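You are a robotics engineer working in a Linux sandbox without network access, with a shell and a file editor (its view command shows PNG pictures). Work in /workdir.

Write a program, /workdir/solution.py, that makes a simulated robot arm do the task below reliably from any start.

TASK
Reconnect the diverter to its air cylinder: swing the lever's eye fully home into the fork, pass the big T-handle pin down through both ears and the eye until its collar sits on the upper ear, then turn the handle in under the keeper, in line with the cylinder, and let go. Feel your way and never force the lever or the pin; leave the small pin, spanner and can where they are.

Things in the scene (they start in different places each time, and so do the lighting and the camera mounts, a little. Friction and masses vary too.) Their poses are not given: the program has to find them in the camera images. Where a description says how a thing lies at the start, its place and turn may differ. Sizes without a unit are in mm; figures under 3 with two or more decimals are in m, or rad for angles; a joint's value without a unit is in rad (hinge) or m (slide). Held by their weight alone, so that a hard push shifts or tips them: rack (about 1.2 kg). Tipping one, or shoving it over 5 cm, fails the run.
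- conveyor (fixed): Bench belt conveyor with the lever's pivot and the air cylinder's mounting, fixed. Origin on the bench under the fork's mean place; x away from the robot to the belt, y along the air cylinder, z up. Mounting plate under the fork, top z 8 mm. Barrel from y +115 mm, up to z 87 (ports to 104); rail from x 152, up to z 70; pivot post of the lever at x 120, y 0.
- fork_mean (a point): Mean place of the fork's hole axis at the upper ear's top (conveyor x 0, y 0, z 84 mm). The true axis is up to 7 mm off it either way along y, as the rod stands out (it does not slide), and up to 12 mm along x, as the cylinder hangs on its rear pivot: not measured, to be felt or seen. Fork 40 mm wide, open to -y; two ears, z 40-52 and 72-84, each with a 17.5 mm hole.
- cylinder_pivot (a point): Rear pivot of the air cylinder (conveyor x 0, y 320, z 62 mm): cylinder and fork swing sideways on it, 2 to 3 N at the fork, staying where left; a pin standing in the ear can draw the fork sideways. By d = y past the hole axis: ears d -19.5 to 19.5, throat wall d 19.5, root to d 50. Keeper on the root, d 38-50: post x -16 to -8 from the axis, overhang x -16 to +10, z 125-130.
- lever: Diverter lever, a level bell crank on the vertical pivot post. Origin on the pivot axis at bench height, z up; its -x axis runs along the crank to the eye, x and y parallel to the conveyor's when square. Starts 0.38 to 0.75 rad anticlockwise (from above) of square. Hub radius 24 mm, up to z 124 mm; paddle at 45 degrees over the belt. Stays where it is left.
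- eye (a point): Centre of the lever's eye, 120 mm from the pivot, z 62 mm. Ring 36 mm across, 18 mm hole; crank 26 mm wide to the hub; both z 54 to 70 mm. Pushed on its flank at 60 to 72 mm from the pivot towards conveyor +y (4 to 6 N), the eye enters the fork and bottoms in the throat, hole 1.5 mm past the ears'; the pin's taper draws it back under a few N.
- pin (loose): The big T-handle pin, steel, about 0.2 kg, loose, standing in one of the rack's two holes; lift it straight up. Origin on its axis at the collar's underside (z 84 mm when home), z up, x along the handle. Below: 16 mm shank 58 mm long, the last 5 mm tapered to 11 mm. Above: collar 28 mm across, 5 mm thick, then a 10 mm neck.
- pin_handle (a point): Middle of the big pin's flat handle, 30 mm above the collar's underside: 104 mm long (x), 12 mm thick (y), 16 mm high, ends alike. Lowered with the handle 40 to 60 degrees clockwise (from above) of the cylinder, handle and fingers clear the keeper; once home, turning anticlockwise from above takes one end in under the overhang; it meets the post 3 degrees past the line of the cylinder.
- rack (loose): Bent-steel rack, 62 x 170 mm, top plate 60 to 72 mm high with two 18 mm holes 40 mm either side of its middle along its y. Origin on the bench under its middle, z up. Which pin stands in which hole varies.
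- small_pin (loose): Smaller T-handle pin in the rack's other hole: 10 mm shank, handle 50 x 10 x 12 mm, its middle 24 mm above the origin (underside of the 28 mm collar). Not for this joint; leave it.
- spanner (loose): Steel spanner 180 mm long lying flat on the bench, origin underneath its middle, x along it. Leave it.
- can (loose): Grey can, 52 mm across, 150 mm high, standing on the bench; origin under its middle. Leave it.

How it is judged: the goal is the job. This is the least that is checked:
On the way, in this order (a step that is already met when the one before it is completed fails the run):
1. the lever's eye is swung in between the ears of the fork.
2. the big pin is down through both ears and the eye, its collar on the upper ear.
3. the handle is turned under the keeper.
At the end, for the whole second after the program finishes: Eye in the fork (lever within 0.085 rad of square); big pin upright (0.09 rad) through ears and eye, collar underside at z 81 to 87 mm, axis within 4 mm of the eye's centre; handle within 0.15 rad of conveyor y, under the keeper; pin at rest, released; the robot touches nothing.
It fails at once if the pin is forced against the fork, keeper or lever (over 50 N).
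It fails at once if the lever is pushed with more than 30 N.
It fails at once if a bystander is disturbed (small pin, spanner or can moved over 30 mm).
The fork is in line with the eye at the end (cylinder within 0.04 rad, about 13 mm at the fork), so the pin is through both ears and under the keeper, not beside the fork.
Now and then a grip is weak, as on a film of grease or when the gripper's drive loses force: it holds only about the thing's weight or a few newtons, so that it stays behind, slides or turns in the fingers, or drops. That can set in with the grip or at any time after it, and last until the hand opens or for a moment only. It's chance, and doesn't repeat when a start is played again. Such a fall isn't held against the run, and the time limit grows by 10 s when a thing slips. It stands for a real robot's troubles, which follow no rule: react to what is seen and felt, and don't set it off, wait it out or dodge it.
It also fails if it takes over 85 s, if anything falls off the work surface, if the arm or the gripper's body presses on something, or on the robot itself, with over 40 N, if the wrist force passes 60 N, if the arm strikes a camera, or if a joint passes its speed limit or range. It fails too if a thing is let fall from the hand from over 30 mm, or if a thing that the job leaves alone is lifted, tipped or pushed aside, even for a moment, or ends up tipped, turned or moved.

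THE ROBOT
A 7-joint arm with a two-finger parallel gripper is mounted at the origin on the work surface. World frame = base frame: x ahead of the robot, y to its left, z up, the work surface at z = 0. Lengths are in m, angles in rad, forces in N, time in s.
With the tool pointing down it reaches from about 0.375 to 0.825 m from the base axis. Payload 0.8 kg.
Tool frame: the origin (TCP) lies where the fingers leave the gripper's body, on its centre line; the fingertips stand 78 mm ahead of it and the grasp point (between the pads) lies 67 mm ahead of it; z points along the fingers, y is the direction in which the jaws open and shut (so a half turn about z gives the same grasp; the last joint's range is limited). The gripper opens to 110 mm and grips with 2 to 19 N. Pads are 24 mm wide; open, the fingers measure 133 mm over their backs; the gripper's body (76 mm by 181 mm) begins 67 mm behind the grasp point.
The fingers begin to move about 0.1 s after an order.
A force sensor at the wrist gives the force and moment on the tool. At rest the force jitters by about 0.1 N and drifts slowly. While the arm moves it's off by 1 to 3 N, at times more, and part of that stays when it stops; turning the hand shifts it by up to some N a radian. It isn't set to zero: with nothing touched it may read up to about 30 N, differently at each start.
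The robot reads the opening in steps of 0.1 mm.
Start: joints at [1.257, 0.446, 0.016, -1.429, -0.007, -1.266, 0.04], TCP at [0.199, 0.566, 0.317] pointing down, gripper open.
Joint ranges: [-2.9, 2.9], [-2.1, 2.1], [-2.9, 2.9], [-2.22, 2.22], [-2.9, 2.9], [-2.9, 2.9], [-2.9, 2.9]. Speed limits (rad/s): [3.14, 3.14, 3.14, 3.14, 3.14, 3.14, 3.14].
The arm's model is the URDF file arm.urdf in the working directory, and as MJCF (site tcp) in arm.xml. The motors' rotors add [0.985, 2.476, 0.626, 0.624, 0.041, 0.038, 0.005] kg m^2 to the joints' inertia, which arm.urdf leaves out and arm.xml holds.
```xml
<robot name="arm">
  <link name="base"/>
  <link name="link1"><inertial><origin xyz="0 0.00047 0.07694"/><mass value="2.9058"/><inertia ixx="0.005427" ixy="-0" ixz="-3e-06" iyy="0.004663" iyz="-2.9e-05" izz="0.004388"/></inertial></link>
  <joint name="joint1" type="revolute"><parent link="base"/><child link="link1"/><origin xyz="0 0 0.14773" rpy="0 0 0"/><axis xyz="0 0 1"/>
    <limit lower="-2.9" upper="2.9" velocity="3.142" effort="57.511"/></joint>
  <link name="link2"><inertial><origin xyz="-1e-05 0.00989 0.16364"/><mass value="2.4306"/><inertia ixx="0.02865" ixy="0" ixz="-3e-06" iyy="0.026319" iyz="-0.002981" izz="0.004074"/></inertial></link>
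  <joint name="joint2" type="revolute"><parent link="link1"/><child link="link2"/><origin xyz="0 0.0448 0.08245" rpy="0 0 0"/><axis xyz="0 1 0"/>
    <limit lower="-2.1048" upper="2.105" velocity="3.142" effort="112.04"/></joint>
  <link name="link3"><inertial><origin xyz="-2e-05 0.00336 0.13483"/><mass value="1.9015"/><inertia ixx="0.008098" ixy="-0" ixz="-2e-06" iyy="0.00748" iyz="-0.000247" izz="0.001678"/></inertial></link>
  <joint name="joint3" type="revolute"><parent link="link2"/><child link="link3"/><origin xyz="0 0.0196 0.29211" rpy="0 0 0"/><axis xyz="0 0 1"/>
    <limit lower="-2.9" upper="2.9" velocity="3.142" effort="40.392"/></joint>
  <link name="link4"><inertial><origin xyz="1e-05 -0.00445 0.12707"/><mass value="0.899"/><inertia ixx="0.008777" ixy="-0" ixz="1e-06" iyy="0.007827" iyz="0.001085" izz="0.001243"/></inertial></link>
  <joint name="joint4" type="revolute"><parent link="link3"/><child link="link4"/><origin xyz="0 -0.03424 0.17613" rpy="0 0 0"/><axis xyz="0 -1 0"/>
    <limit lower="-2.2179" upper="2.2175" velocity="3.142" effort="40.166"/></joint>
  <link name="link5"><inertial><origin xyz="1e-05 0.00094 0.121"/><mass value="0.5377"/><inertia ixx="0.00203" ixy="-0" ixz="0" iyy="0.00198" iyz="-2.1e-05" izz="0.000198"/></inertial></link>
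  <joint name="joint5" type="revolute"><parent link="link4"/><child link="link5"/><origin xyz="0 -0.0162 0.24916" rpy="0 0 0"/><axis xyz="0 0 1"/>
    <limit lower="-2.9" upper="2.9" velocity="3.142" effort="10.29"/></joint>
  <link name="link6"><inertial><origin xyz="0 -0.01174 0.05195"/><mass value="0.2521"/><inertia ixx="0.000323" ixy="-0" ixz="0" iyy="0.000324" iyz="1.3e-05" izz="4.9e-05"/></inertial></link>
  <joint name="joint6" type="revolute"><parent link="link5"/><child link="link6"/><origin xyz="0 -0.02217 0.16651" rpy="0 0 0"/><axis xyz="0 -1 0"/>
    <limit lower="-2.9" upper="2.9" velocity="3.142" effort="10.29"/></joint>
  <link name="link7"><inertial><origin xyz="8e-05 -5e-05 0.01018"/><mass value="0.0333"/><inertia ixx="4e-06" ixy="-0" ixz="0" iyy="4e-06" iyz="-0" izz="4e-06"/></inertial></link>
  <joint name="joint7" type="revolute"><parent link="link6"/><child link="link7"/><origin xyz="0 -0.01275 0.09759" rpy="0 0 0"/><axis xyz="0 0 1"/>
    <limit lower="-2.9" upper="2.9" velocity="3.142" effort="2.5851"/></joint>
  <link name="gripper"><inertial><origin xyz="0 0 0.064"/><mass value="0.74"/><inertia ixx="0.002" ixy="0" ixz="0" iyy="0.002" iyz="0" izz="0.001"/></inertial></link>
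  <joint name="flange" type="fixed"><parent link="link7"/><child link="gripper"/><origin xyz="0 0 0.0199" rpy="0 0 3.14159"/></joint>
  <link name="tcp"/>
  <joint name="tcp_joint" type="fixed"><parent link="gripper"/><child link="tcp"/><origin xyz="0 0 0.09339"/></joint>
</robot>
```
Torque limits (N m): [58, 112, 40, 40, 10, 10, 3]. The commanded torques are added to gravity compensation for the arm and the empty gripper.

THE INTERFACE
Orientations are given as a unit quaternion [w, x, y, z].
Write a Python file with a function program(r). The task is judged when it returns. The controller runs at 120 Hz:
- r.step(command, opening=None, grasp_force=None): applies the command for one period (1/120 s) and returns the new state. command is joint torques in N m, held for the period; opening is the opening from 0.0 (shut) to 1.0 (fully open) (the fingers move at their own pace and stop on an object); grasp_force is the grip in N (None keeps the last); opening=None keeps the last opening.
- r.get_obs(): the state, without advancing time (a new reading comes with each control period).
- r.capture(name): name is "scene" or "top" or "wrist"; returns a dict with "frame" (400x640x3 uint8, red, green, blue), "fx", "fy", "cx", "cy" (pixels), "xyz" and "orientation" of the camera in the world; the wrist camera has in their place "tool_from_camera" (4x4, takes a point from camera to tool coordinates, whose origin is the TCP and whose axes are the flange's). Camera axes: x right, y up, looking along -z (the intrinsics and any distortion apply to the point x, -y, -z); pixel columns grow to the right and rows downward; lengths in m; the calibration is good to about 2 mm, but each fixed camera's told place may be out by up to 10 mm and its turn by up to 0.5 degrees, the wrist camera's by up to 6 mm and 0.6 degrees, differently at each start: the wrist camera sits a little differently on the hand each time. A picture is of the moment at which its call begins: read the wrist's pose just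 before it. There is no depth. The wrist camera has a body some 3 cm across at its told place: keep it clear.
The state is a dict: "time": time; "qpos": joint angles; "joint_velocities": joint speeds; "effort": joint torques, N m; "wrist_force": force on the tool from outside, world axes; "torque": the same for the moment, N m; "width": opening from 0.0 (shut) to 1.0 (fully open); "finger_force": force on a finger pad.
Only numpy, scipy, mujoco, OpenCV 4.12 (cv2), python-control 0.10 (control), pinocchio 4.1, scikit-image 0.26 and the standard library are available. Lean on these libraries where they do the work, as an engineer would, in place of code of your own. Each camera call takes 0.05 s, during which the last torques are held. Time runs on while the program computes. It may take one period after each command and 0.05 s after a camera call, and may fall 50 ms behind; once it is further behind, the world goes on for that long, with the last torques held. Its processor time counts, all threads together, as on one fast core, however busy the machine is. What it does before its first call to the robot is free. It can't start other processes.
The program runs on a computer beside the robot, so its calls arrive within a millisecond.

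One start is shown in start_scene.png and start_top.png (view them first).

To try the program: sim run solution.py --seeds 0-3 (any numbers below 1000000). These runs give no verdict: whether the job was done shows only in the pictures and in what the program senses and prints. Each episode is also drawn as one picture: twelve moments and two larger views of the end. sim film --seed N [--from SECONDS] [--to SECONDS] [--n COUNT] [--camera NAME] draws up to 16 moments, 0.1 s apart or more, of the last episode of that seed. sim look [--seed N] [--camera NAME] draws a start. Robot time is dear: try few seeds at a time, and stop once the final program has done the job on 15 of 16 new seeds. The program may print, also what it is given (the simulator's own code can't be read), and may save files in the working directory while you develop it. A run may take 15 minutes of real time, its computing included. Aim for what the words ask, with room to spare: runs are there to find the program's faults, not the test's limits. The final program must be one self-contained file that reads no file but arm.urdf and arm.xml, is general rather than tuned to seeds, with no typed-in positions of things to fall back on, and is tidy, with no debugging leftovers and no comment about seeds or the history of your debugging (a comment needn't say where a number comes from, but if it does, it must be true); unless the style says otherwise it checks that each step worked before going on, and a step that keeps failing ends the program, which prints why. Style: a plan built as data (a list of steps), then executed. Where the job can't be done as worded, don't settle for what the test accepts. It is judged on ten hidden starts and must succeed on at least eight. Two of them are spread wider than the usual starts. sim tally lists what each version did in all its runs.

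View /workdir/start_scene.png

View /workdir/start_top.png

```bash
cd /workdir; ls -la; cat arm.xml; sim --help; nproc; python -V
```

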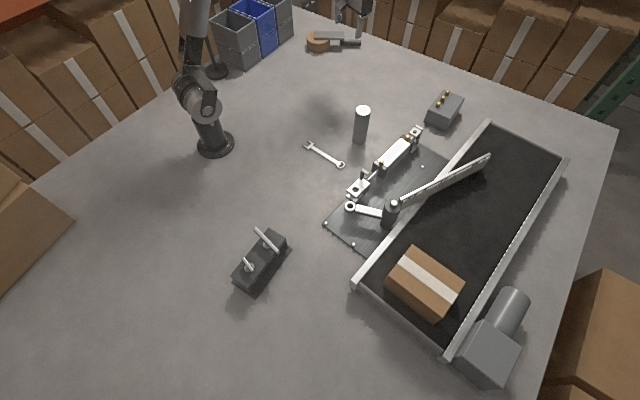

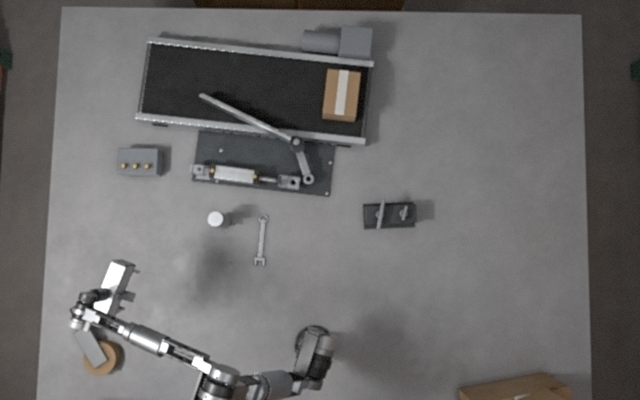

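```text
total 656
drwxr-xr-x  3 agent agent   4096 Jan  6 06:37 .
drwxr-xr-x 23 root  root    4096 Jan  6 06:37 ..
-rw-r--r--  1 agent agent   3439 Jan  1  1970 arm.urdf
-rw-r--r--  1 agent agent   2380 Jan  1  1970 arm.xml
drwxr-xr-x  2 agent agent   4096 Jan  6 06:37 pics
-rw-r--r--  1 agent agent 341908 Jan  1  1970 start_scene.png
-rw-r--r--  1 agent agent 306764 Jan  1  1970 start_top.png
<mujoco model="arm">
  <compiler angle="radian" eulerseq="XYZ"/>
  <worldbody>
    <body name="link1" pos="0 0 0.14773" euler="0 0 0">
      <joint name="joint1" axis="0 0 1" range="-2.9 2.9" armature="0.985"/>
      <inertial pos="0 0.00047 0.07694" mass="2.9058" fullinertia="0.005427 0.004663 0.004388 -0 -3e-06 -2.9e-05"/>
      <body name="link2" pos="0 0.0448 0.08245" euler="0 0 0">
        <joint name="joint2" axis="0 1 0" range="-2.1048 2.105" armature="2.48"/>
        <inertial pos="-1e-05 0.00989 0.16364" mass="2.4306" fullinertia="0.02865 0.026319 0.004074 0 -3e-06 -0.002981"/>
        <body name="link3" pos="0 0.0196 0.29211" euler="0 0 0">
          <joint name="joint3" axis="0 0 1" range="-2.9 2.9" armature="0.626"/>
          <inertial pos="-2e-05 0.00336 0.13483" mass="1.9015" fullinertia="0.008098 0.00748 0.001678 -0 -2e-06 -0.000247"/>
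          <body name="link4" pos="0 -0.03424 0.17613" euler="0 0 0">
            <joint name="joint4" axis="0 -1 0" range="-2.2179 2.2175" armature="0.624"/>
            <inertial pos="1e-05 -0.00445 0.12707" mass="0.899" fullinertia="0.008777 0.007827 0.001243 -0 1e-06 0.001085"/>
            <body name="link5" pos="0 -0.0162 0.24916" euler="0 0 0">
              <joint name="joint5" axis="0 0 1" range="-2.9 2.9" armature="0.0406"/>
              <inertial pos="1e-05 0.00094 0.121" mass="0.5377" fullinertia="0.00203 0.00198 0.000198 -0 0 -2.1e-05"/>
              <body name="link6" pos="0 -0.02217 0.16651" euler="0 0 0">
                <joint name="joint6" axis="0 -1 0" range="-2.9 2.9" armature="0.0382"/>
                <inertial pos="0 -0.01174 0.05195" mass="0.2521" fullinertia="0.000323 0.000324 4.9e-05 -0 0 1.3e-05"/>
                <body name="link7" pos="0 -0.01275 0.09759" euler="0 0 0">
                  <joint name="joint7" axis="0 0 1" range="-2.9 2.9" armature="0.00488"/>
                  <inertial pos="8e-05 -5e-05 0.01018" mass="0.0333" fullinertia="4e-06 4e-06 4e-06 -0 0 -0"/>
                  <body name="gripper" pos="0 0 0.0199" euler="0 0 3.14159">
                    <inertial pos="0 0 0.064" mass="0.74" diaginertia="0.002 0.002 0.001"/>
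                    <site name="tcp" pos="0 0 0.09339"/>
                  </body>
                </body>
              </body>
            </body>
          </body>
        </body>
      </body>
    </body>
  </worldbody>
</mujoco>usage: sim [-h] {run,look,film,tally} ...

positional arguments:
  {run,look,film,tally}

options:
  -h, --help            show this help message and exit
4
Python 3.13.15
```

```bash
cd /workdir; for c in run look film tally; do sim $c --help; done; ls pics; sim tally
```

```bash
cd /workdir; python -c "
import cv2
a=cv2.imread('start_top.png');print(a.shape)
cv2.imwrite('/tmp/a.png',cv2.resize(a[100:260,170:440],None,fx=5,fy=5,interpolation=cv2.INTER_CUBIC))
a=cv2.imread('start_scene.png')
cv2.imwrite('/tmp/b.png',cv2.resize(a[110:310,220:500],None,fx=5,fy=5,interpolation=cv2.INTER_CUBIC))
"
```

View /tmp/a.png

View /tmp/b.png

```text
usage: sim run [-h] [--seeds SEEDS] [--film] program

positional arguments:
  program

options:
  -h, --help     show this help message and exit
  --seeds SEEDS
  --film
usage: sim look [-h] [--seed SEED] [--camera CAMERA]

options:
  -h, --help       show this help message and exit
  --seed SEED
  --camera CAMERA
usage: sim film [-h] [--seed SEED] [--from START] [--to STOP] [--n N]
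                [--camera CAMERA]

options:
  -h, --help       show this help message and exit
  --seed SEED
  --from START
  --to STOP
  --n N
  --camera CAMERA
usage: sim tally [-h] [program]

positional arguments:
  program

options:
  -h, --help  show this help message and exit
no runs yet
```

```text
(400, 640, 3)
```

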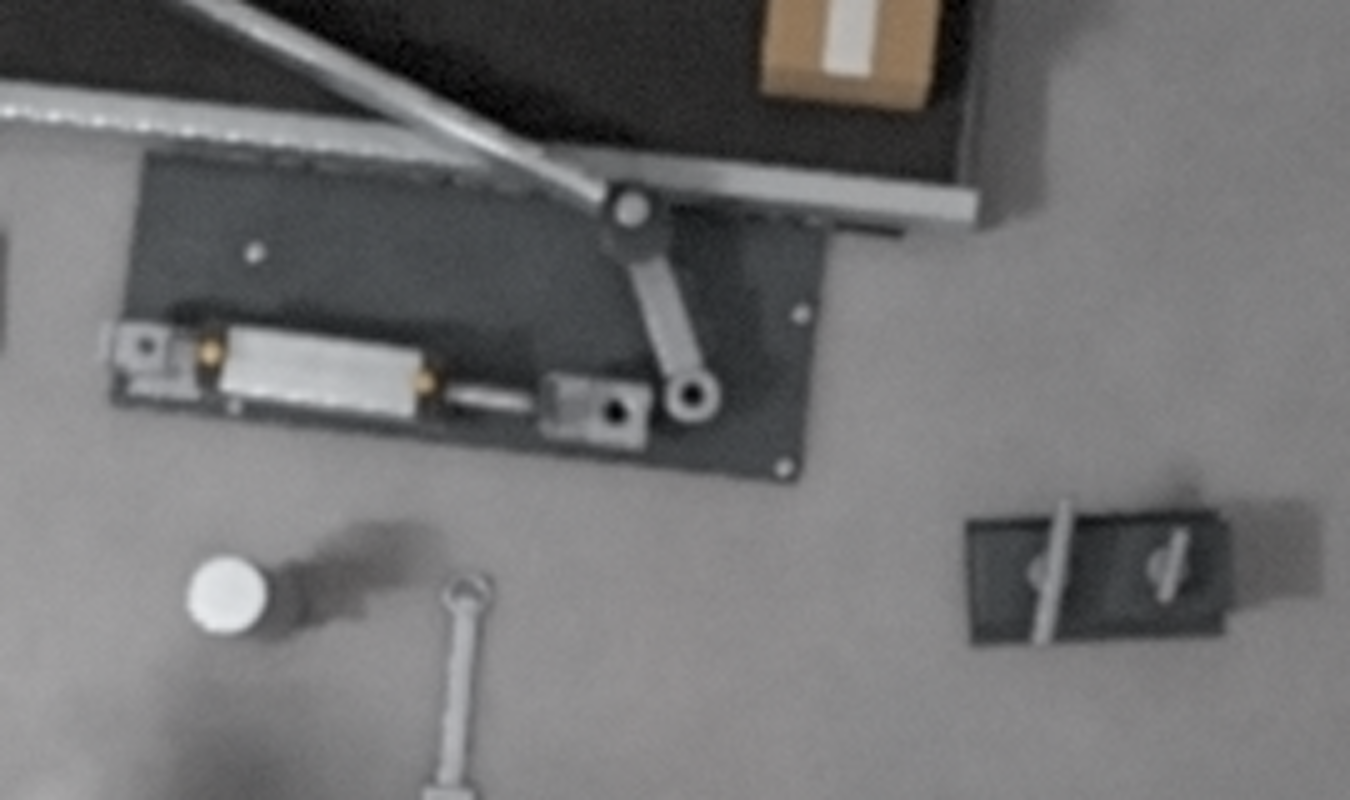

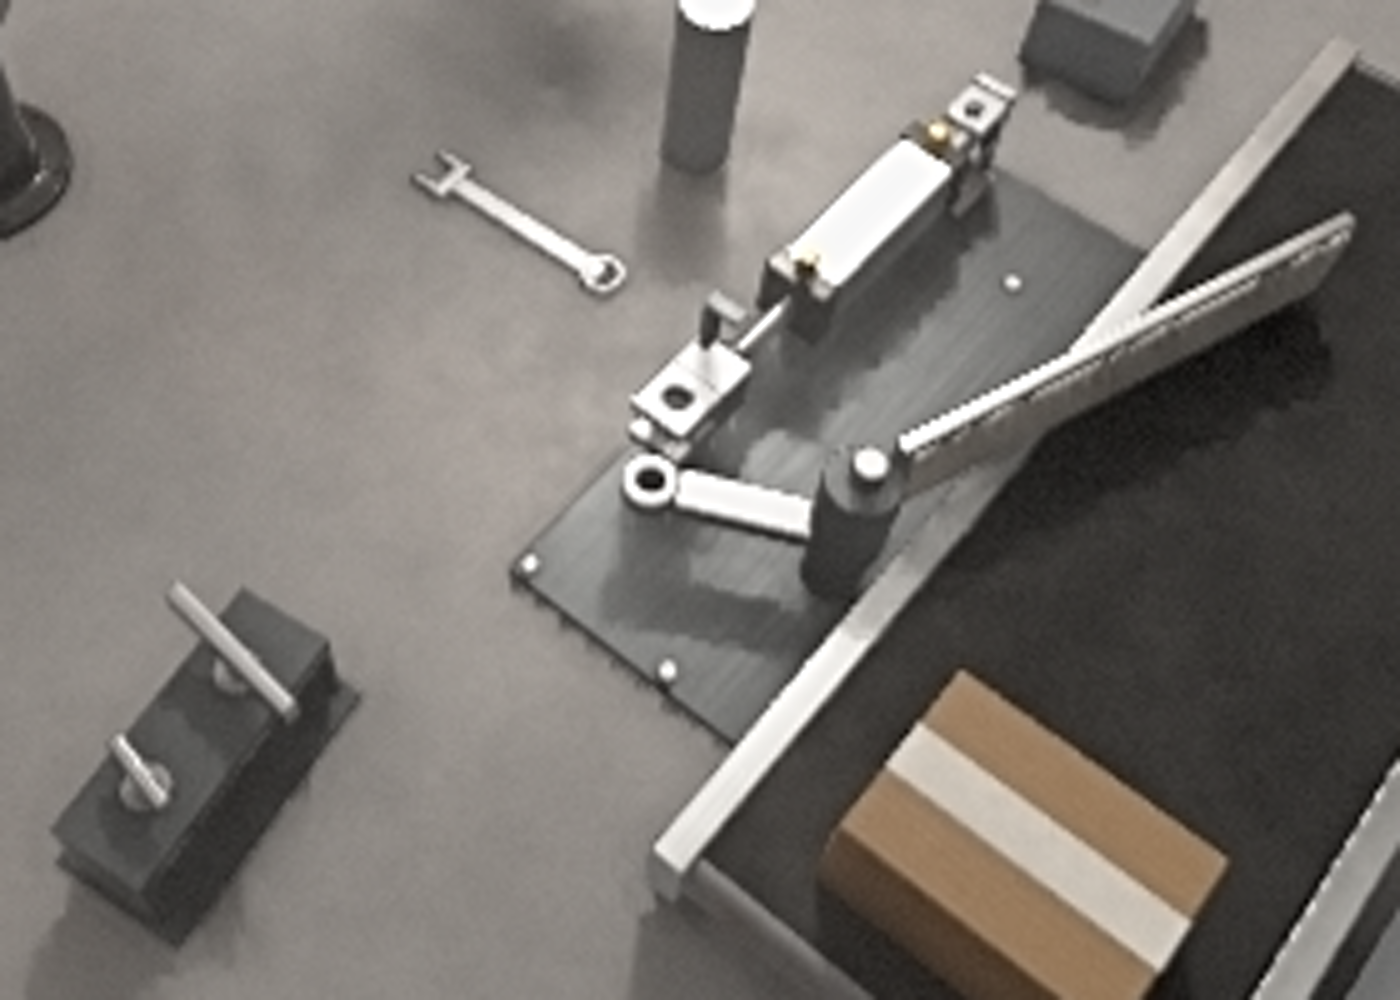

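```bash
cd /workdir; for s in 1 2 3 4 5 6; do sim look --seed $s --camera top; done; sim look --seed 1 --camera wrist; sim look --seed 1; ls pics
```

```text
picture: /workdir/pics/look_1.png
picture: /workdir/pics/look_2.png
picture: /workdir/pics/look_3.png
picture: /workdir/pics/look_4.png
picture: /workdir/pics/look_5.png
picture: /workdir/pics/look_6.png
picture: /workdir/pics/look_7.png
picture: /workdir/pics/look_8.png
look_1.png
look_2.png
look_3.png
look_4.png
look_5.png
look_6.png
look_7.png
look_8.png
```

```bash
cd /workdir; python -c "
import cv2,numpy as np
I=[cv2.imread(f'pics/look_{i}.png') for i in range(1,9)]
print([i.shape for i in I])
I=[cv2.resize(i,(640,400)) for i in I]
cv2.imwrite('/tmp/a.png',np.vstack([np.hstack(I[i:i+2]) for i in range(0,8,2)]))
"
```

View /tmp/a.png

```text
[(400, 640, 3), (400, 640, 3), (400, 640, 3), (400, 640, 3), (400, 640, 3), (400, 640, 3), (400, 640, 3), (400, 640, 3)]
```

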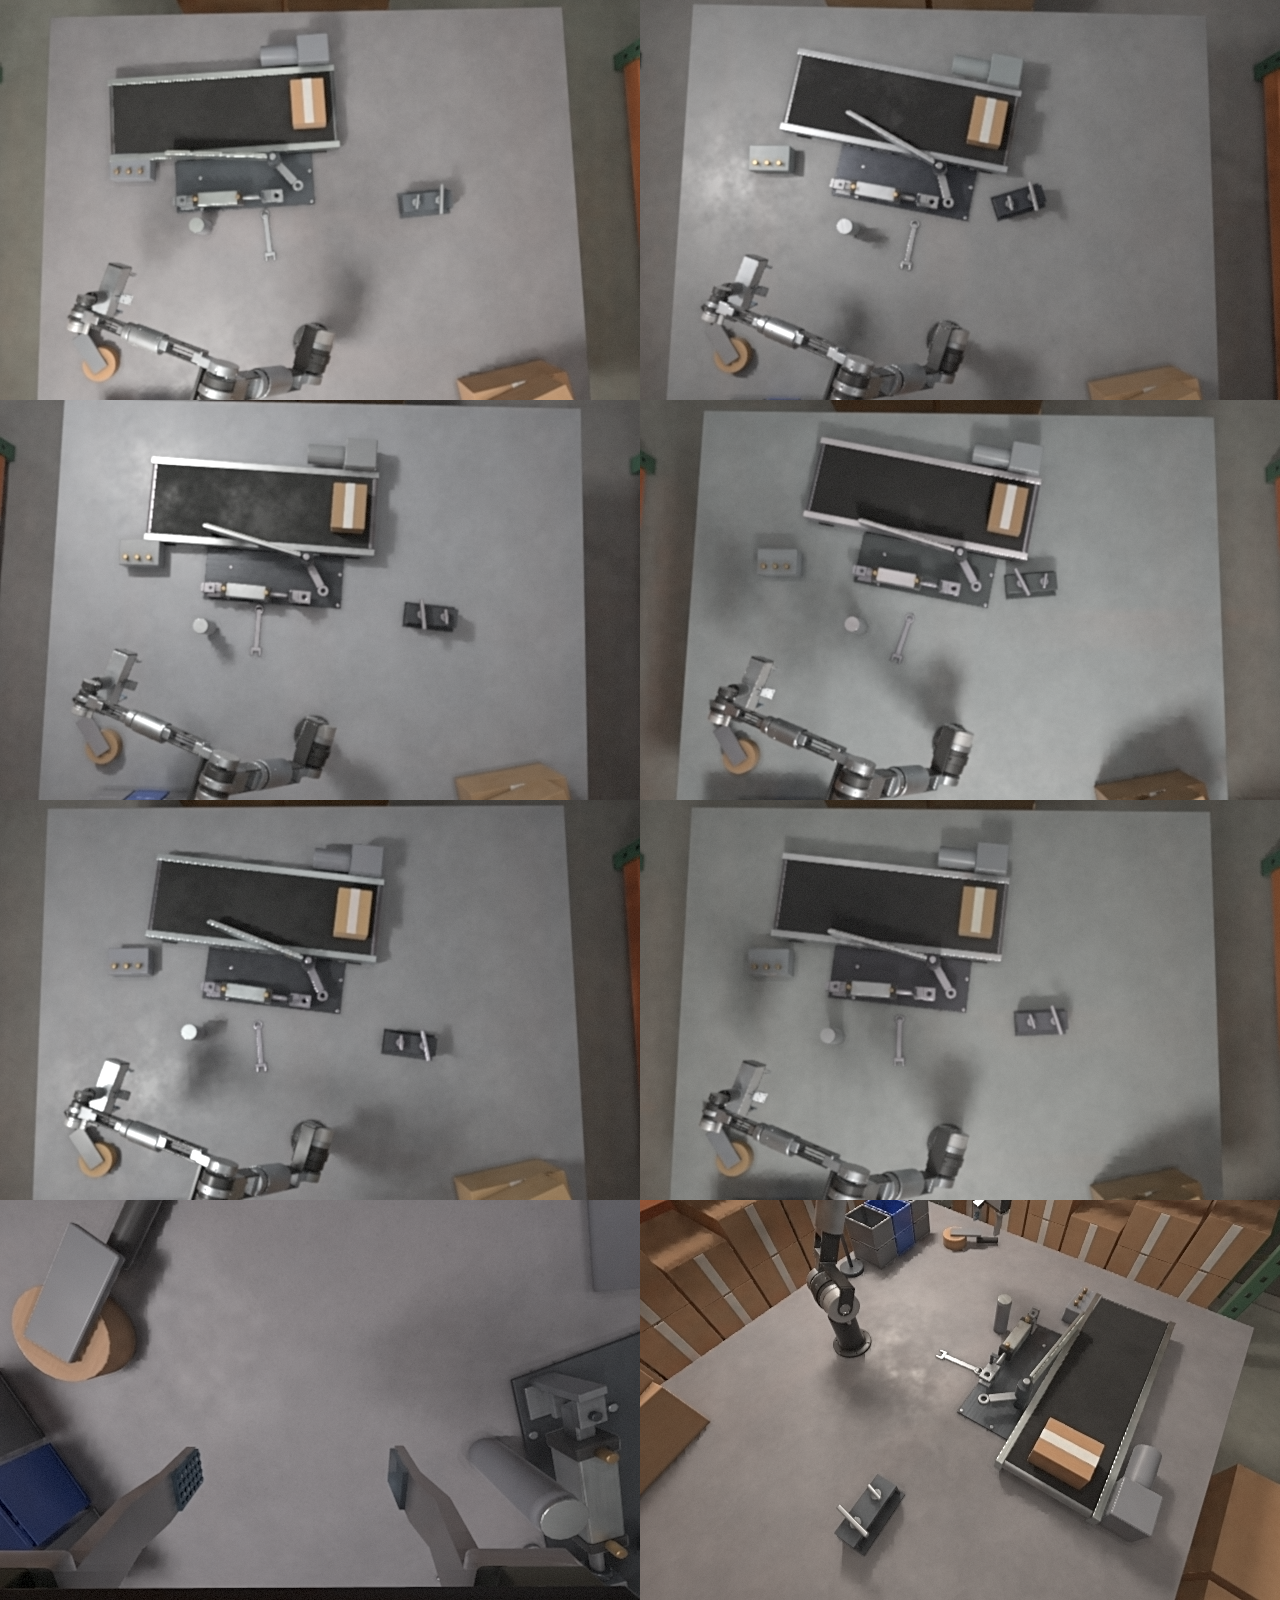

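```bash
mkdir -p /workdir/dev/data; cd /workdir; cat > dev/p0.py <<'E'
import numpy as np, pickle, time
def program(r):
    o=r.get_obs()
    d={n:r.capture(n) for n in ("top","scene","wrist")}
    tag=str(time.time_ns())
    pickle.dump((o,d),open(f"dev/data/start_{tag}.pkl","wb"))
    print(tag,o)
    for n in d: print(n,{k:v for k,v in d[n].items() if k!="frame"})
    print(r.get_obs())
E
sim run dev/p0.py --seeds 0-1; ls dev/data pics
```

```text
seed 0: ran (1.45 s)
  peaks (forces smoothed over 0.04 s; joint_speed as a share of its limit): {'wrist_N': 0.03, 'joint_speed': 0.0}
  printed:
    1799217490414134096 {'time': 0.0, 'qpos': array([ 1.25718689,  0.44682543,  0.01569738, -1.43007547, -0.00682353,
           -1.26623418,  0.0404298 ]), 'joint_velocities': array([-1.35295189e-03, -5.60376105e-04, -1.11446299e-03, -4.41628771e-05,
            6.33244371e-04,  2.06823961e-03,  2.06894758e-04]), 'effort': array([-5.71116634e-02, -1.69670183e+01, -5.35151581e-01,  6.91698190e+00,
           -3.36026773e-01, -7.97138667e-03,  5.50467849e-02]), 'wrist_force': array([  4.74512658,   9.22191938, -15.45320747]), 'torque': array([ 0.22605884, -0.28588576, -0.10363375]), 'finger_force': 0.0, 'width': 0.9998543335761109}
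    top {'fx': 532.9905157907428, 'fy': 532.9905157907428, 'cx': 315.3065179964268, 'cy': 200.25364892503381, 'xyz': array([ 0.31067443, -0.02232003,  1.86747409]), 'orientation': array([-0.70265654, -0.03433613,  0.03491233,  0.7098422 ])}
    scene {'fx': 322.03988329060627, 'fy': 322.03988329060627, 'cx': 316.6145106312007, 'cy': 194.77795745563077, 'xyz': array([ 0.76450464, -0.40894874,  0.94424419]), 'orientation': array([0.91735072, 0.24520357, 0.0807194 , 0.3030301 ])}
    wrist {'fx': 284.43034453387247, 'fy': 284.43034453387247, 'cx': 321.9685093825564, 'cy': 204.1004829667377, 'tool_from_camera': array([[-1.49986432e-03,  9.54198770e-01,  2.99169615e-01,
             8.17941883e-02],
           [ 9.99998583e-01,  1.20236042e-03,  1.17849990e-03,
             1.22074837e-02],
           [ 7.64813454e-04,  2.99170958e-01, -9.54199221e-01,
            -7.36648162e-02],
           [ 0.00000000e+00,  0.00000000e+00,  0.00000000e+00,
             1.00000000e+00]])}
    {'time': 0.15, 'qpos': array([ 1.25719031,  0.44680606,  0.01567106, -1.43010598, -0.00683086,
           -1.26621666,  0.04041204]), 'joint_velocities': array([-4.54318441e-04,  1.23370727e-05, -2.92434004e-04, -3.25517790e-04,
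            1.46762648e-03,  7.14308883e-04,  4.34066916e-04]), 'effort': array([ 1.62281323e-02, -1.68619756e+01, -5.43858425e-01,  6.92809463e+00,
           -3.52595217e-01, -1.41918696e-02, -4.15506988e-04]), 'wrist_force': array([  4.73440325,   9.28355485, -15.52372785]), 'torque': array([ 0.22580736, -0.29147677, -0.09492448]), 'finger_force': 0.0, 'width': 0.9998543335761109}
seed 1: ran (1.45 s)
  peaks (forces smoothed over 0.04 s; joint_speed as a share of its limit): {'wrist_N': 0.03, 'joint_speed': 0.0}
  printed:
    1799217489540449184 {'time': 0.0, 'qpos': array([ 1.25720597,  0.4468429 ,  0.01567078, -1.43009445, -0.00681814,
           -1.26618373,  0.0403921 ]), 'joint_velocities': array([-1.15646639e-03, -6.13732919e-05,  1.44907194e-03,  1.11823569e-03,
            8.01908846e-04,  1.04832649e-03,  5.91845662e-04]), 'effort': array([-4.90838040e-02, -1.69072835e+01, -5.06434838e-01,  6.98808961e+00,
           -2.82815684e-01,  1.49709993e-02,  5.41114970e-02]), 'wrist_force': array([ 1.40141745, -8.71895275, -3.98286046]), 'torque': array([-0.09407752,  0.02162939, -0.10138194]), 'finger_force': 0.0, 'width': 0.9998543335761109}
    top {'fx': 532.9905157907428, 'fy': 532.9905157907428, 'cx': 315.3065179964268, 'cy': 200.25364892503381, 'xyz': array([ 0.28822131, -0.01023754,  1.88535751]), 'orientation': array([-0.69893361, -0.03889268,  0.03463565,  0.71328784])}
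    scene {'fx': 322.03988329060627, 'fy': 322.03988329060627, 'cx': 316.6145106312007, 'cy': 194.77795745563077, 'xyz': array([ 0.76902852, -0.42919412,  0.90203878]), 'orientation': array([0.9154364 , 0.26498185, 0.08047101, 0.29203637])}
    wrist {'fx': 284.43034453387247, 'fy': 284.43034453387247, 'cx': 321.9685093825564, 'cy': 204.1004829667377, 'tool_from_camera': array([[-1.49986432e-03,  9.54198770e-01,  2.99169615e-01,
             8.17939387e-02],
           [ 9.99998583e-01,  1.20236042e-03,  1.17849990e-03,
             1.22092258e-02],
           [ 7.64813454e-04,  2.99170958e-01, -9.54199221e-01,
            -7.36634911e-02],
           [ 0.00000000e+00,  0.00000000e+00,  0.00000000e+00,
             1.00000000e+00]])}
    {'time': 0.15, 'qpos': array([ 1.25719497,  0.44682571,  0.01566139, -1.43004712, -0.00677484,
           -1.26617309,  0.04040467]), 'joint_velocities': array([ 0.00046519,  0.00127633,  0.00092185, -0.00021486,  0.00031859,
            0.00070827,  0.00027156]), 'effort': array([-4.54921162e-03, -1.70061173e+01, -5.45110611e-01,  6.83394786e+00,
           -2.66524910e-01,  1.38408976e-02,  4.57640112e-02]), 'wrist_force': array([ 1.47174473, -8.73498322, -3.98600223]), 'torque': array([-0.10405249,  0.02121262, -0.10780574]), 'finger_force': 0.0, 'width': 0.9998543335761109}
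2 run
dev/data:
start_1799217489540449184.pkl
start_1799217490414134096.pkl

pics:
look_1.png
look_2.png
look_3.png
look_4.png
look_5.png
look_6.png
look_7.png
look_8.png
```

```bash
cd /workdir; cat > dev/o.py <<'E'
import numpy as np, pickle, glob, cv2
from scipy.spatial.transform import Rotation as Rot
out=[]
for f in sorted(glob.glob('dev/data/start_*'))[::-1]:
    o,d=pickle.load(open(f,'rb'))
    row=[]
    for n in('top','scene'):
        c=d[n]
        R=Rot.from_quat(c['orientation'],scalar_first=True).as_matrix()@np.diag([1,-1,-1])
        X,Y=np.meshgrid(1.0-np.arange(800)*.001,0.6-np.arange(1000)*.001,indexing='ij')
        P=(np.stack([X,Y,0*X+.07],-1)-c['xyz'])@R
        u=P[...,0]/P[...,2]*c['fx']+c['cx'];v=P[...,1]/P[...,2]*c['fy']+c['cy']
        im=cv2.remap(c['frame'][...,::-1],u.astype('f'),v.astype('f'),cv2.INTER_CUBIC)
        row.append(im)
    out.append(np.hstack(row))
cv2.imwrite('/tmp/a.png',np.vstack(out))
E
python dev/o.py
```

View /tmp/a.png

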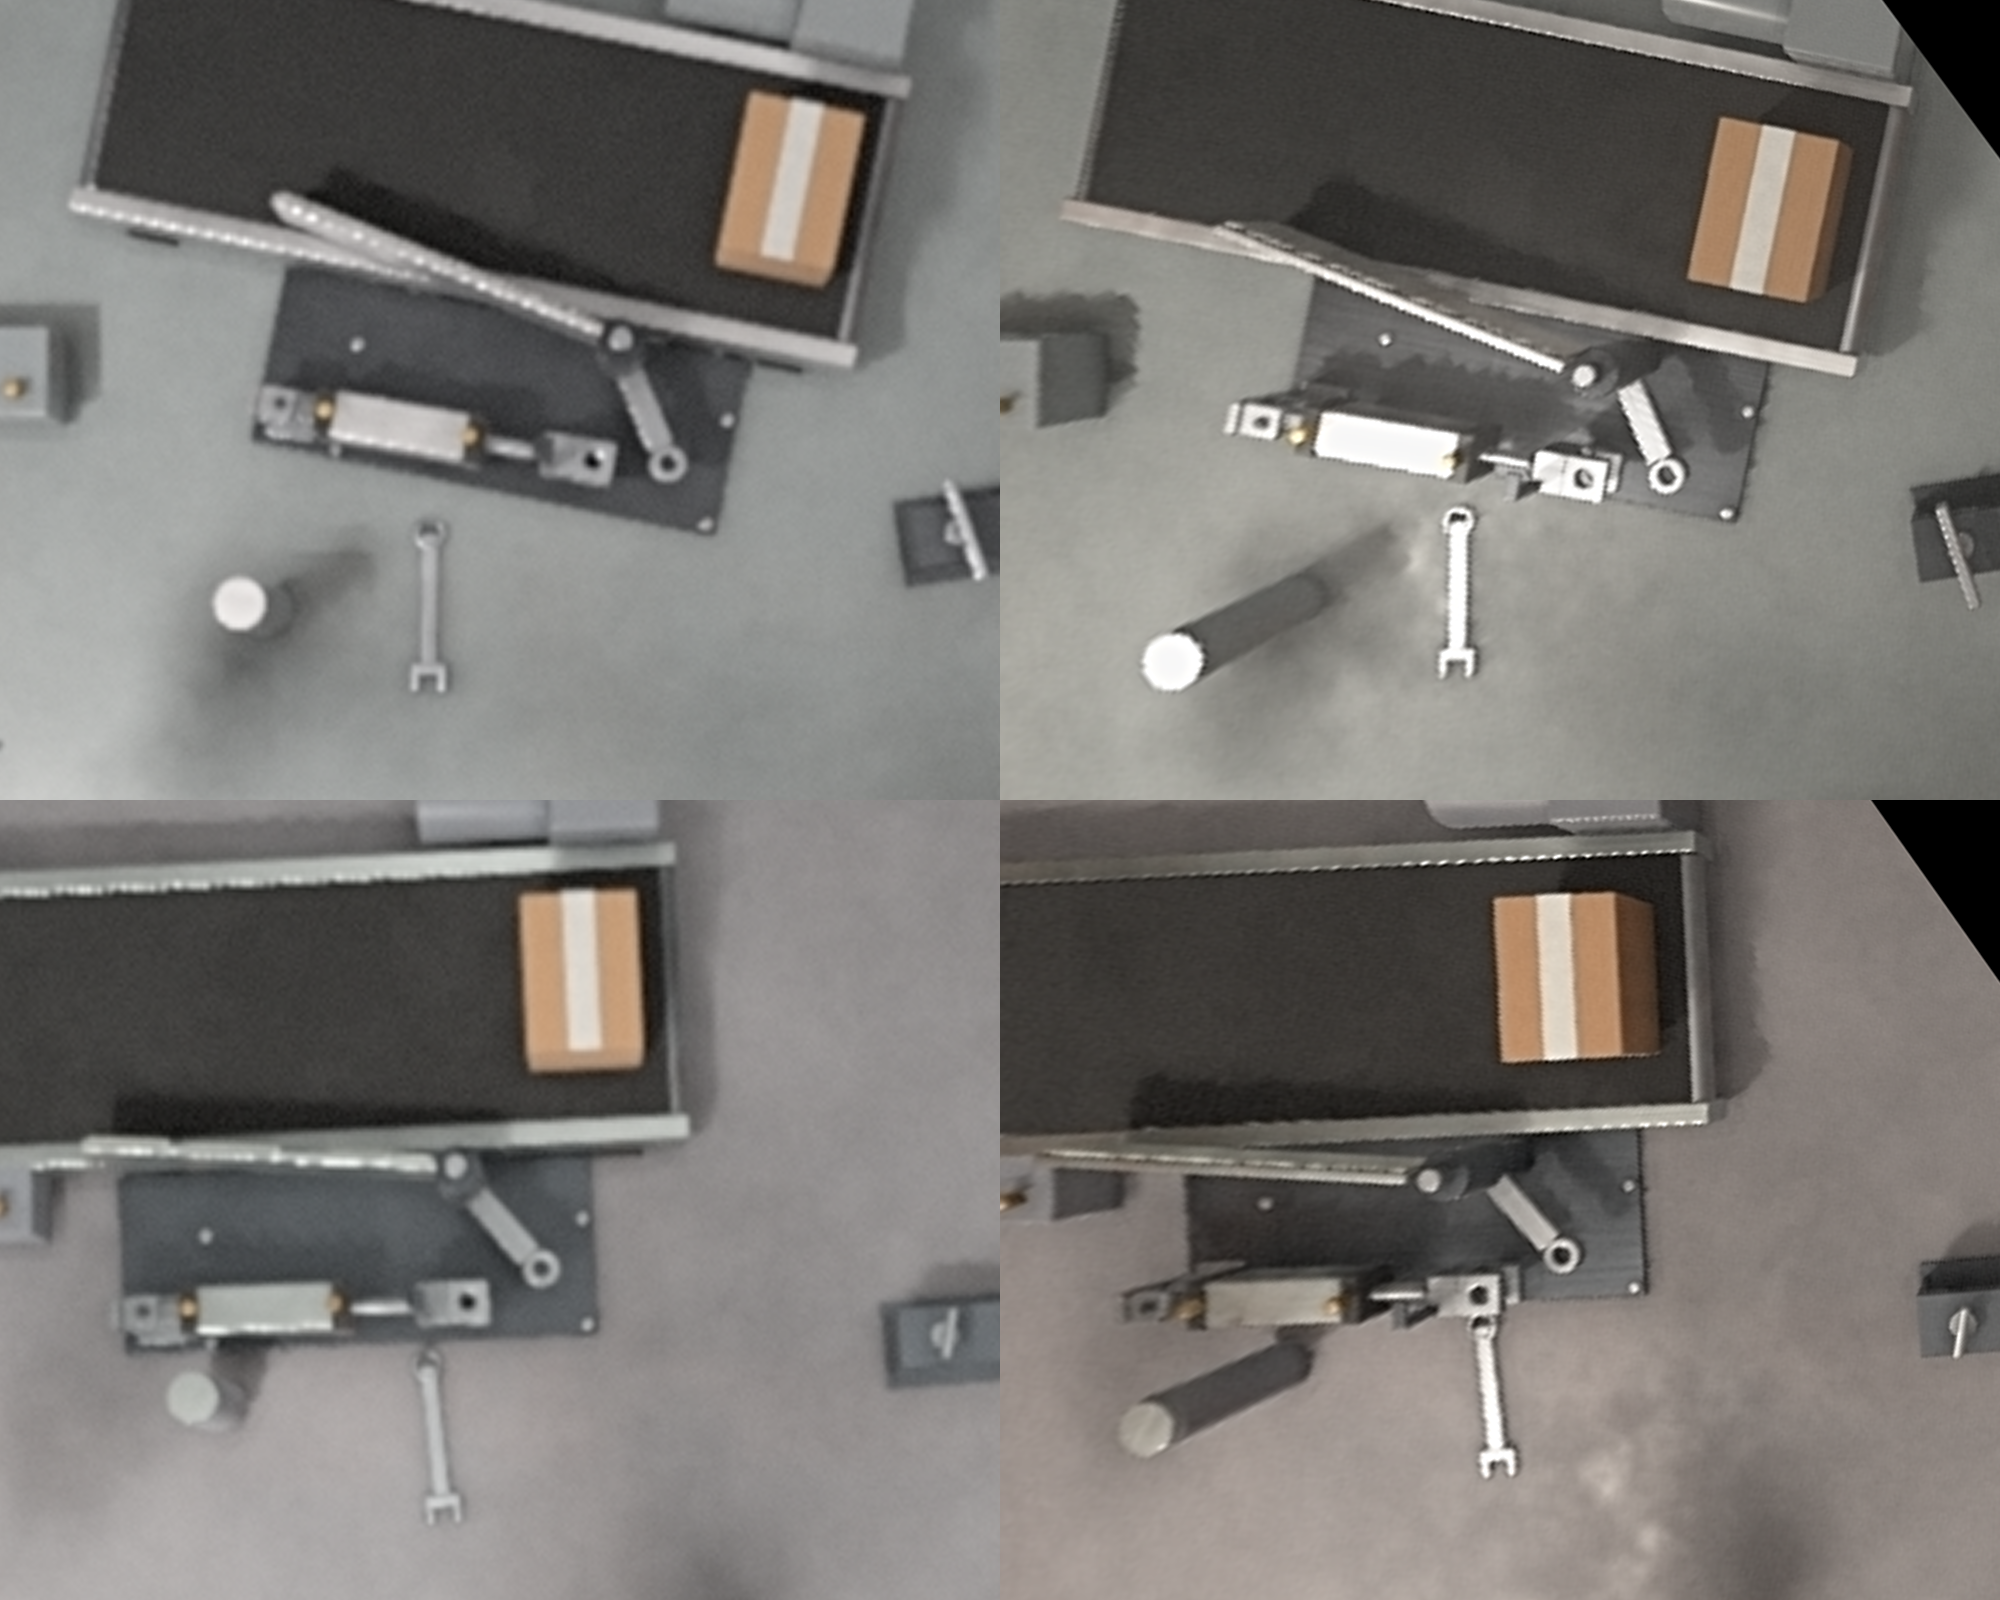

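```bash
cd /workdir; cat > dev/base.py <<'E'
import cv2, mujoco, numpy as np
from scipy.spatial.transform import Rotation
cv2.setNumThreads(1)
DT=1/120
def rz(a):
    c,s=np.cos(a),np.sin(a); return np.array([[c,-s,0],[s,c,0],[0,0,1.]])
def down(yaw): return rz(yaw)@np.diag([1.,-1,-1])
FLIP=np.diag([1.,-1,-1])
class Arm:
    def __init__(s,r):
        s.r=r; s.m=mujoco.MjModel.from_xml_path("arm.xml"); s.m.opt.gravity[:]=0; s.d=mujoco.MjData(s.m)
        s.obs=r.get_obs(); s.qd=s.obs["qpos"].copy(); s.vd=np.zeros(7); s.I=np.zeros(7)
        s.p,s.R,_=s.fk(s.qd); s.log=[]; s.w=30
    def fk(s,q):
        s.d.qpos[:]=q; mujoco.mj_kinematics(s.m,s.d); mujoco.mj_comPos(s.m,s.d)
        J=np.zeros((6,7)); mujoco.mj_jacSite(s.m,s.d,J[:3],J[3:],0)
        return s.d.site_xpos[0].copy(),s.d.site_xmat[0].reshape(3,3).copy(),J
    def tick(s,p,R,**k):
        s.p,s.R=p,R; q=s.qd.copy()
        for i in range(2):
            pp,RR,J=s.fk(q); e=np.r_[p-pp,Rotation.from_matrix(R@RR.T).as_rotvec()]
            J=J[:,[0,1,3,4,5,6]]
            q[[0,1,3,4,5,6]]+=np.linalg.solve(J.T@J+1e-5*np.eye(6),J.T@e)
        v=(q-s.qd)/DT; a=(v-s.vd)/DT
        o=s.obs; e=s.qd-o["qpos"]; ev=(v+s.vd)/2-o["joint_velocities"]
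        s.d.qpos[:]=o["qpos"]; s.d.qvel[:]=o["joint_velocities"]; mujoco.mj_forward(s.m,s.d)
        M=np.zeros((7,7)); mujoco.mj_fullM(s.m,M,s.d.qM) if hasattr(s.d,'qM') and False else None
        for i in range(7): mujoco.mj_mulM(s.m,s.d,M[i],np.eye(7)[i])
        w=s.w
        s.I+=M@e*w*w*5*DT
        tau=M@(a+w*w*e+1.7*w*ev)+s.d.qfrc_bias+s.I
        s.log.append(np.r_[o["time"],s.qd,o["qpos"],o["joint_velocities"],tau,M@a+s.d.qfrc_bias,o["wrist_force"],o["torque"],o["width"],o["finger_force"],o['effort']])
        s.qd,s.vd=q,v
        s.obs=s.r.step(tau,**k)
    def yaw(s): return np.arctan2(s.R[1,0],s.R[0,0])
    def move(s,p,yaw,T):
        p0=s.p.copy(); y0=s.yaw(); n=int(T/DT)
        for i in range(1,n+1):
            t=i/n; u=t**3*(10-15*t+6*t*t); s.tick(p0+(p-p0)*u,down(y0+(yaw-y0)*u))
    def hold(s,T,**k):
        for i in range(int(T/DT)): s.tick(s.p,s.R,**k)
    def look(s,name="wrist"):
        p,R,_=s.fk(s.obs["qpos"]); c=s.r.capture(name); c["p"]=p;c["R"]=R;c["width"]=s.obs["width"]; s.obs=s.r.get_obs(); return c

CELL=0.004
def ortho(c,z,x0=-.1,y0=-.8,nx=340,ny=440):
    R=Rotation.from_quat(c['orientation'],scalar_first=True).as_matrix()@FLIP
    X,Y=np.meshgrid(x0+np.arange(nx)*CELL,y0+np.arange(ny)*CELL,indexing='ij')
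    P=(np.stack([X,Y,0*X+z],-1)-c['xyz'])@R
    u=P[...,0]/P[...,2]*c['fx']+c['cx'];v=P[...,1]/P[...,2]*c['fy']+c['cy']
    g=np.log(cv2.cvtColor(c['frame'],cv2.COLOR_RGB2GRAY).astype('f')+20)
    return cv2.remap(g,u.astype('f'),v.astype('f'),cv2.INTER_LINEAR,borderMode=cv2.BORDER_REPLICATE),np.array([x0,y0])
def sketch(boxes,yaw,half,centre):
    n=int(half/CELL); g=np.arange(-n,n+1)*CELL
    X,Y=np.meshgrid(g,g,indexing='ij'); c,s=np.cos(yaw),np.sin(yaw)
    x=(c*X+s*Y+centre[0])*1e3; y=(-s*X+c*Y+centre[1])*1e3
    t=np.zeros(X.shape,'f')
    for x0,x1,y0,y1,v in boxes:
        w=np.clip(np.minimum(x-x0,x1-x)/4+.5,0,1)*np.clip(np.minimum(y-y0,y1-y)/4+.5,0,1)
        t+=(w*(v-t)).astype('f')
    return t,n
CONV=[(-33,152,-115,340,-.6),(152,432,-225,570,.3),(172,412,-225,570,-1),(220,380,-180,-65,.2),(-22,22,135,270,.4),(-20,20,-20,50,.1)]
RACK=[(-36,36,-85,85,-1)]
def match(img,org,boxes,yaws,half,centre,allow=None):
    best=(-1,)
    for yaw in yaws:
        t,n=sketch(boxes,yaw,half,centre)
        sc=cv2.matchTemplate(img,t,cv2.TM_CCOEFF_NORMED)
        if allow is not None: sc=sc*allow[n:-n,n:-n]
        i=np.unravel_index(sc.argmax(),sc.shape)
        if sc[i]>best[0]: best=(sc[i],*(org+(np.array(i)+n)*CELL-rz(yaw)[:2,:2]@centre),yaw)
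    return best
def coarse(c):
    img,org=ortho(c,.06)
    a=match(img,org,CONV,np.arange(-.7,.7,.05),.45,np.array([.2,.17]))
    a=match(img,org,CONV,a[3]+np.arange(-.04,.041,.01),.45,np.array([.2,.17]))
    X,Y=np.meshgrid(org[0]+np.arange(img.shape[0])*CELL,org[1]+np.arange(img.shape[1])*CELL,indexing='ij')
    L=np.stack([X-a[1],Y-a[2]],-1)@rz(a[3])[:2,:2]
    on=((L[...,0]>-.06)&(L[...,1]>-.14)&(L[...,1]<.37))|((L[...,0]>.12)&(L[...,1]>-.25)&(L[...,1]<.6))
    rr=np.hypot(X,Y)
    b=match(img,org,RACK,np.arange(-np.pi/2,np.pi/2,.08),.1,np.zeros(2),~on&(rr>.33)&(rr<.85)&(X>.15))
    return a,b
E
cat > dev/t.py <<'E'
import sys,pickle,glob,time; sys.path.insert(0,'dev')
from base import *
for f in sorted(glob.glob('dev/data/start_*'))[::-1]:
    o,d=pickle.load(open(f,'rb')); t=time.time(); print(np.round(coarse(d['top']),3).tolist(),time.time()-t)
for i in range(1,7):
    c=dict(d['top']); c['frame']=cv2.imread(f'pics/look_{i}.png')[...,::-1].copy(); print(np.round(coarse(c),3).tolist())
print(mujoco.__version__)
E
python dev/t.py
```

```text
[[0.756, 0.537, -0.005, -0.21], [0.697, 0.488, -0.456, 0.189]] 0.29122138023376465
[[0.842, 0.509, 0.128, 0.05], [0.625, 0.476, -0.34, 0.589]] 0.29526519775390625
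[[0.842, 0.509, 0.128, 0.05], [0.625, 0.476, -0.34, 0.589]]
[[0.793, 0.476, 0.07, -0.22], [0.685, 0.356, 0.28, -0.451]]
[[0.732, 0.514, 0.021, -0.09], [0.711, 0.328, 0.324, -0.931]]
[[0.732, 0.521, -0.005, -0.21], [0.546, 0.32, 0.26, -0.771]]
[[0.794, 0.498, 0.028, -0.14], [0.711, 0.252, 0.372, 1.149]]
[[0.828, 0.501, 0.086, -0.15], [0.518, 0.424, -0.252, 0.749]]
3.10.0
```

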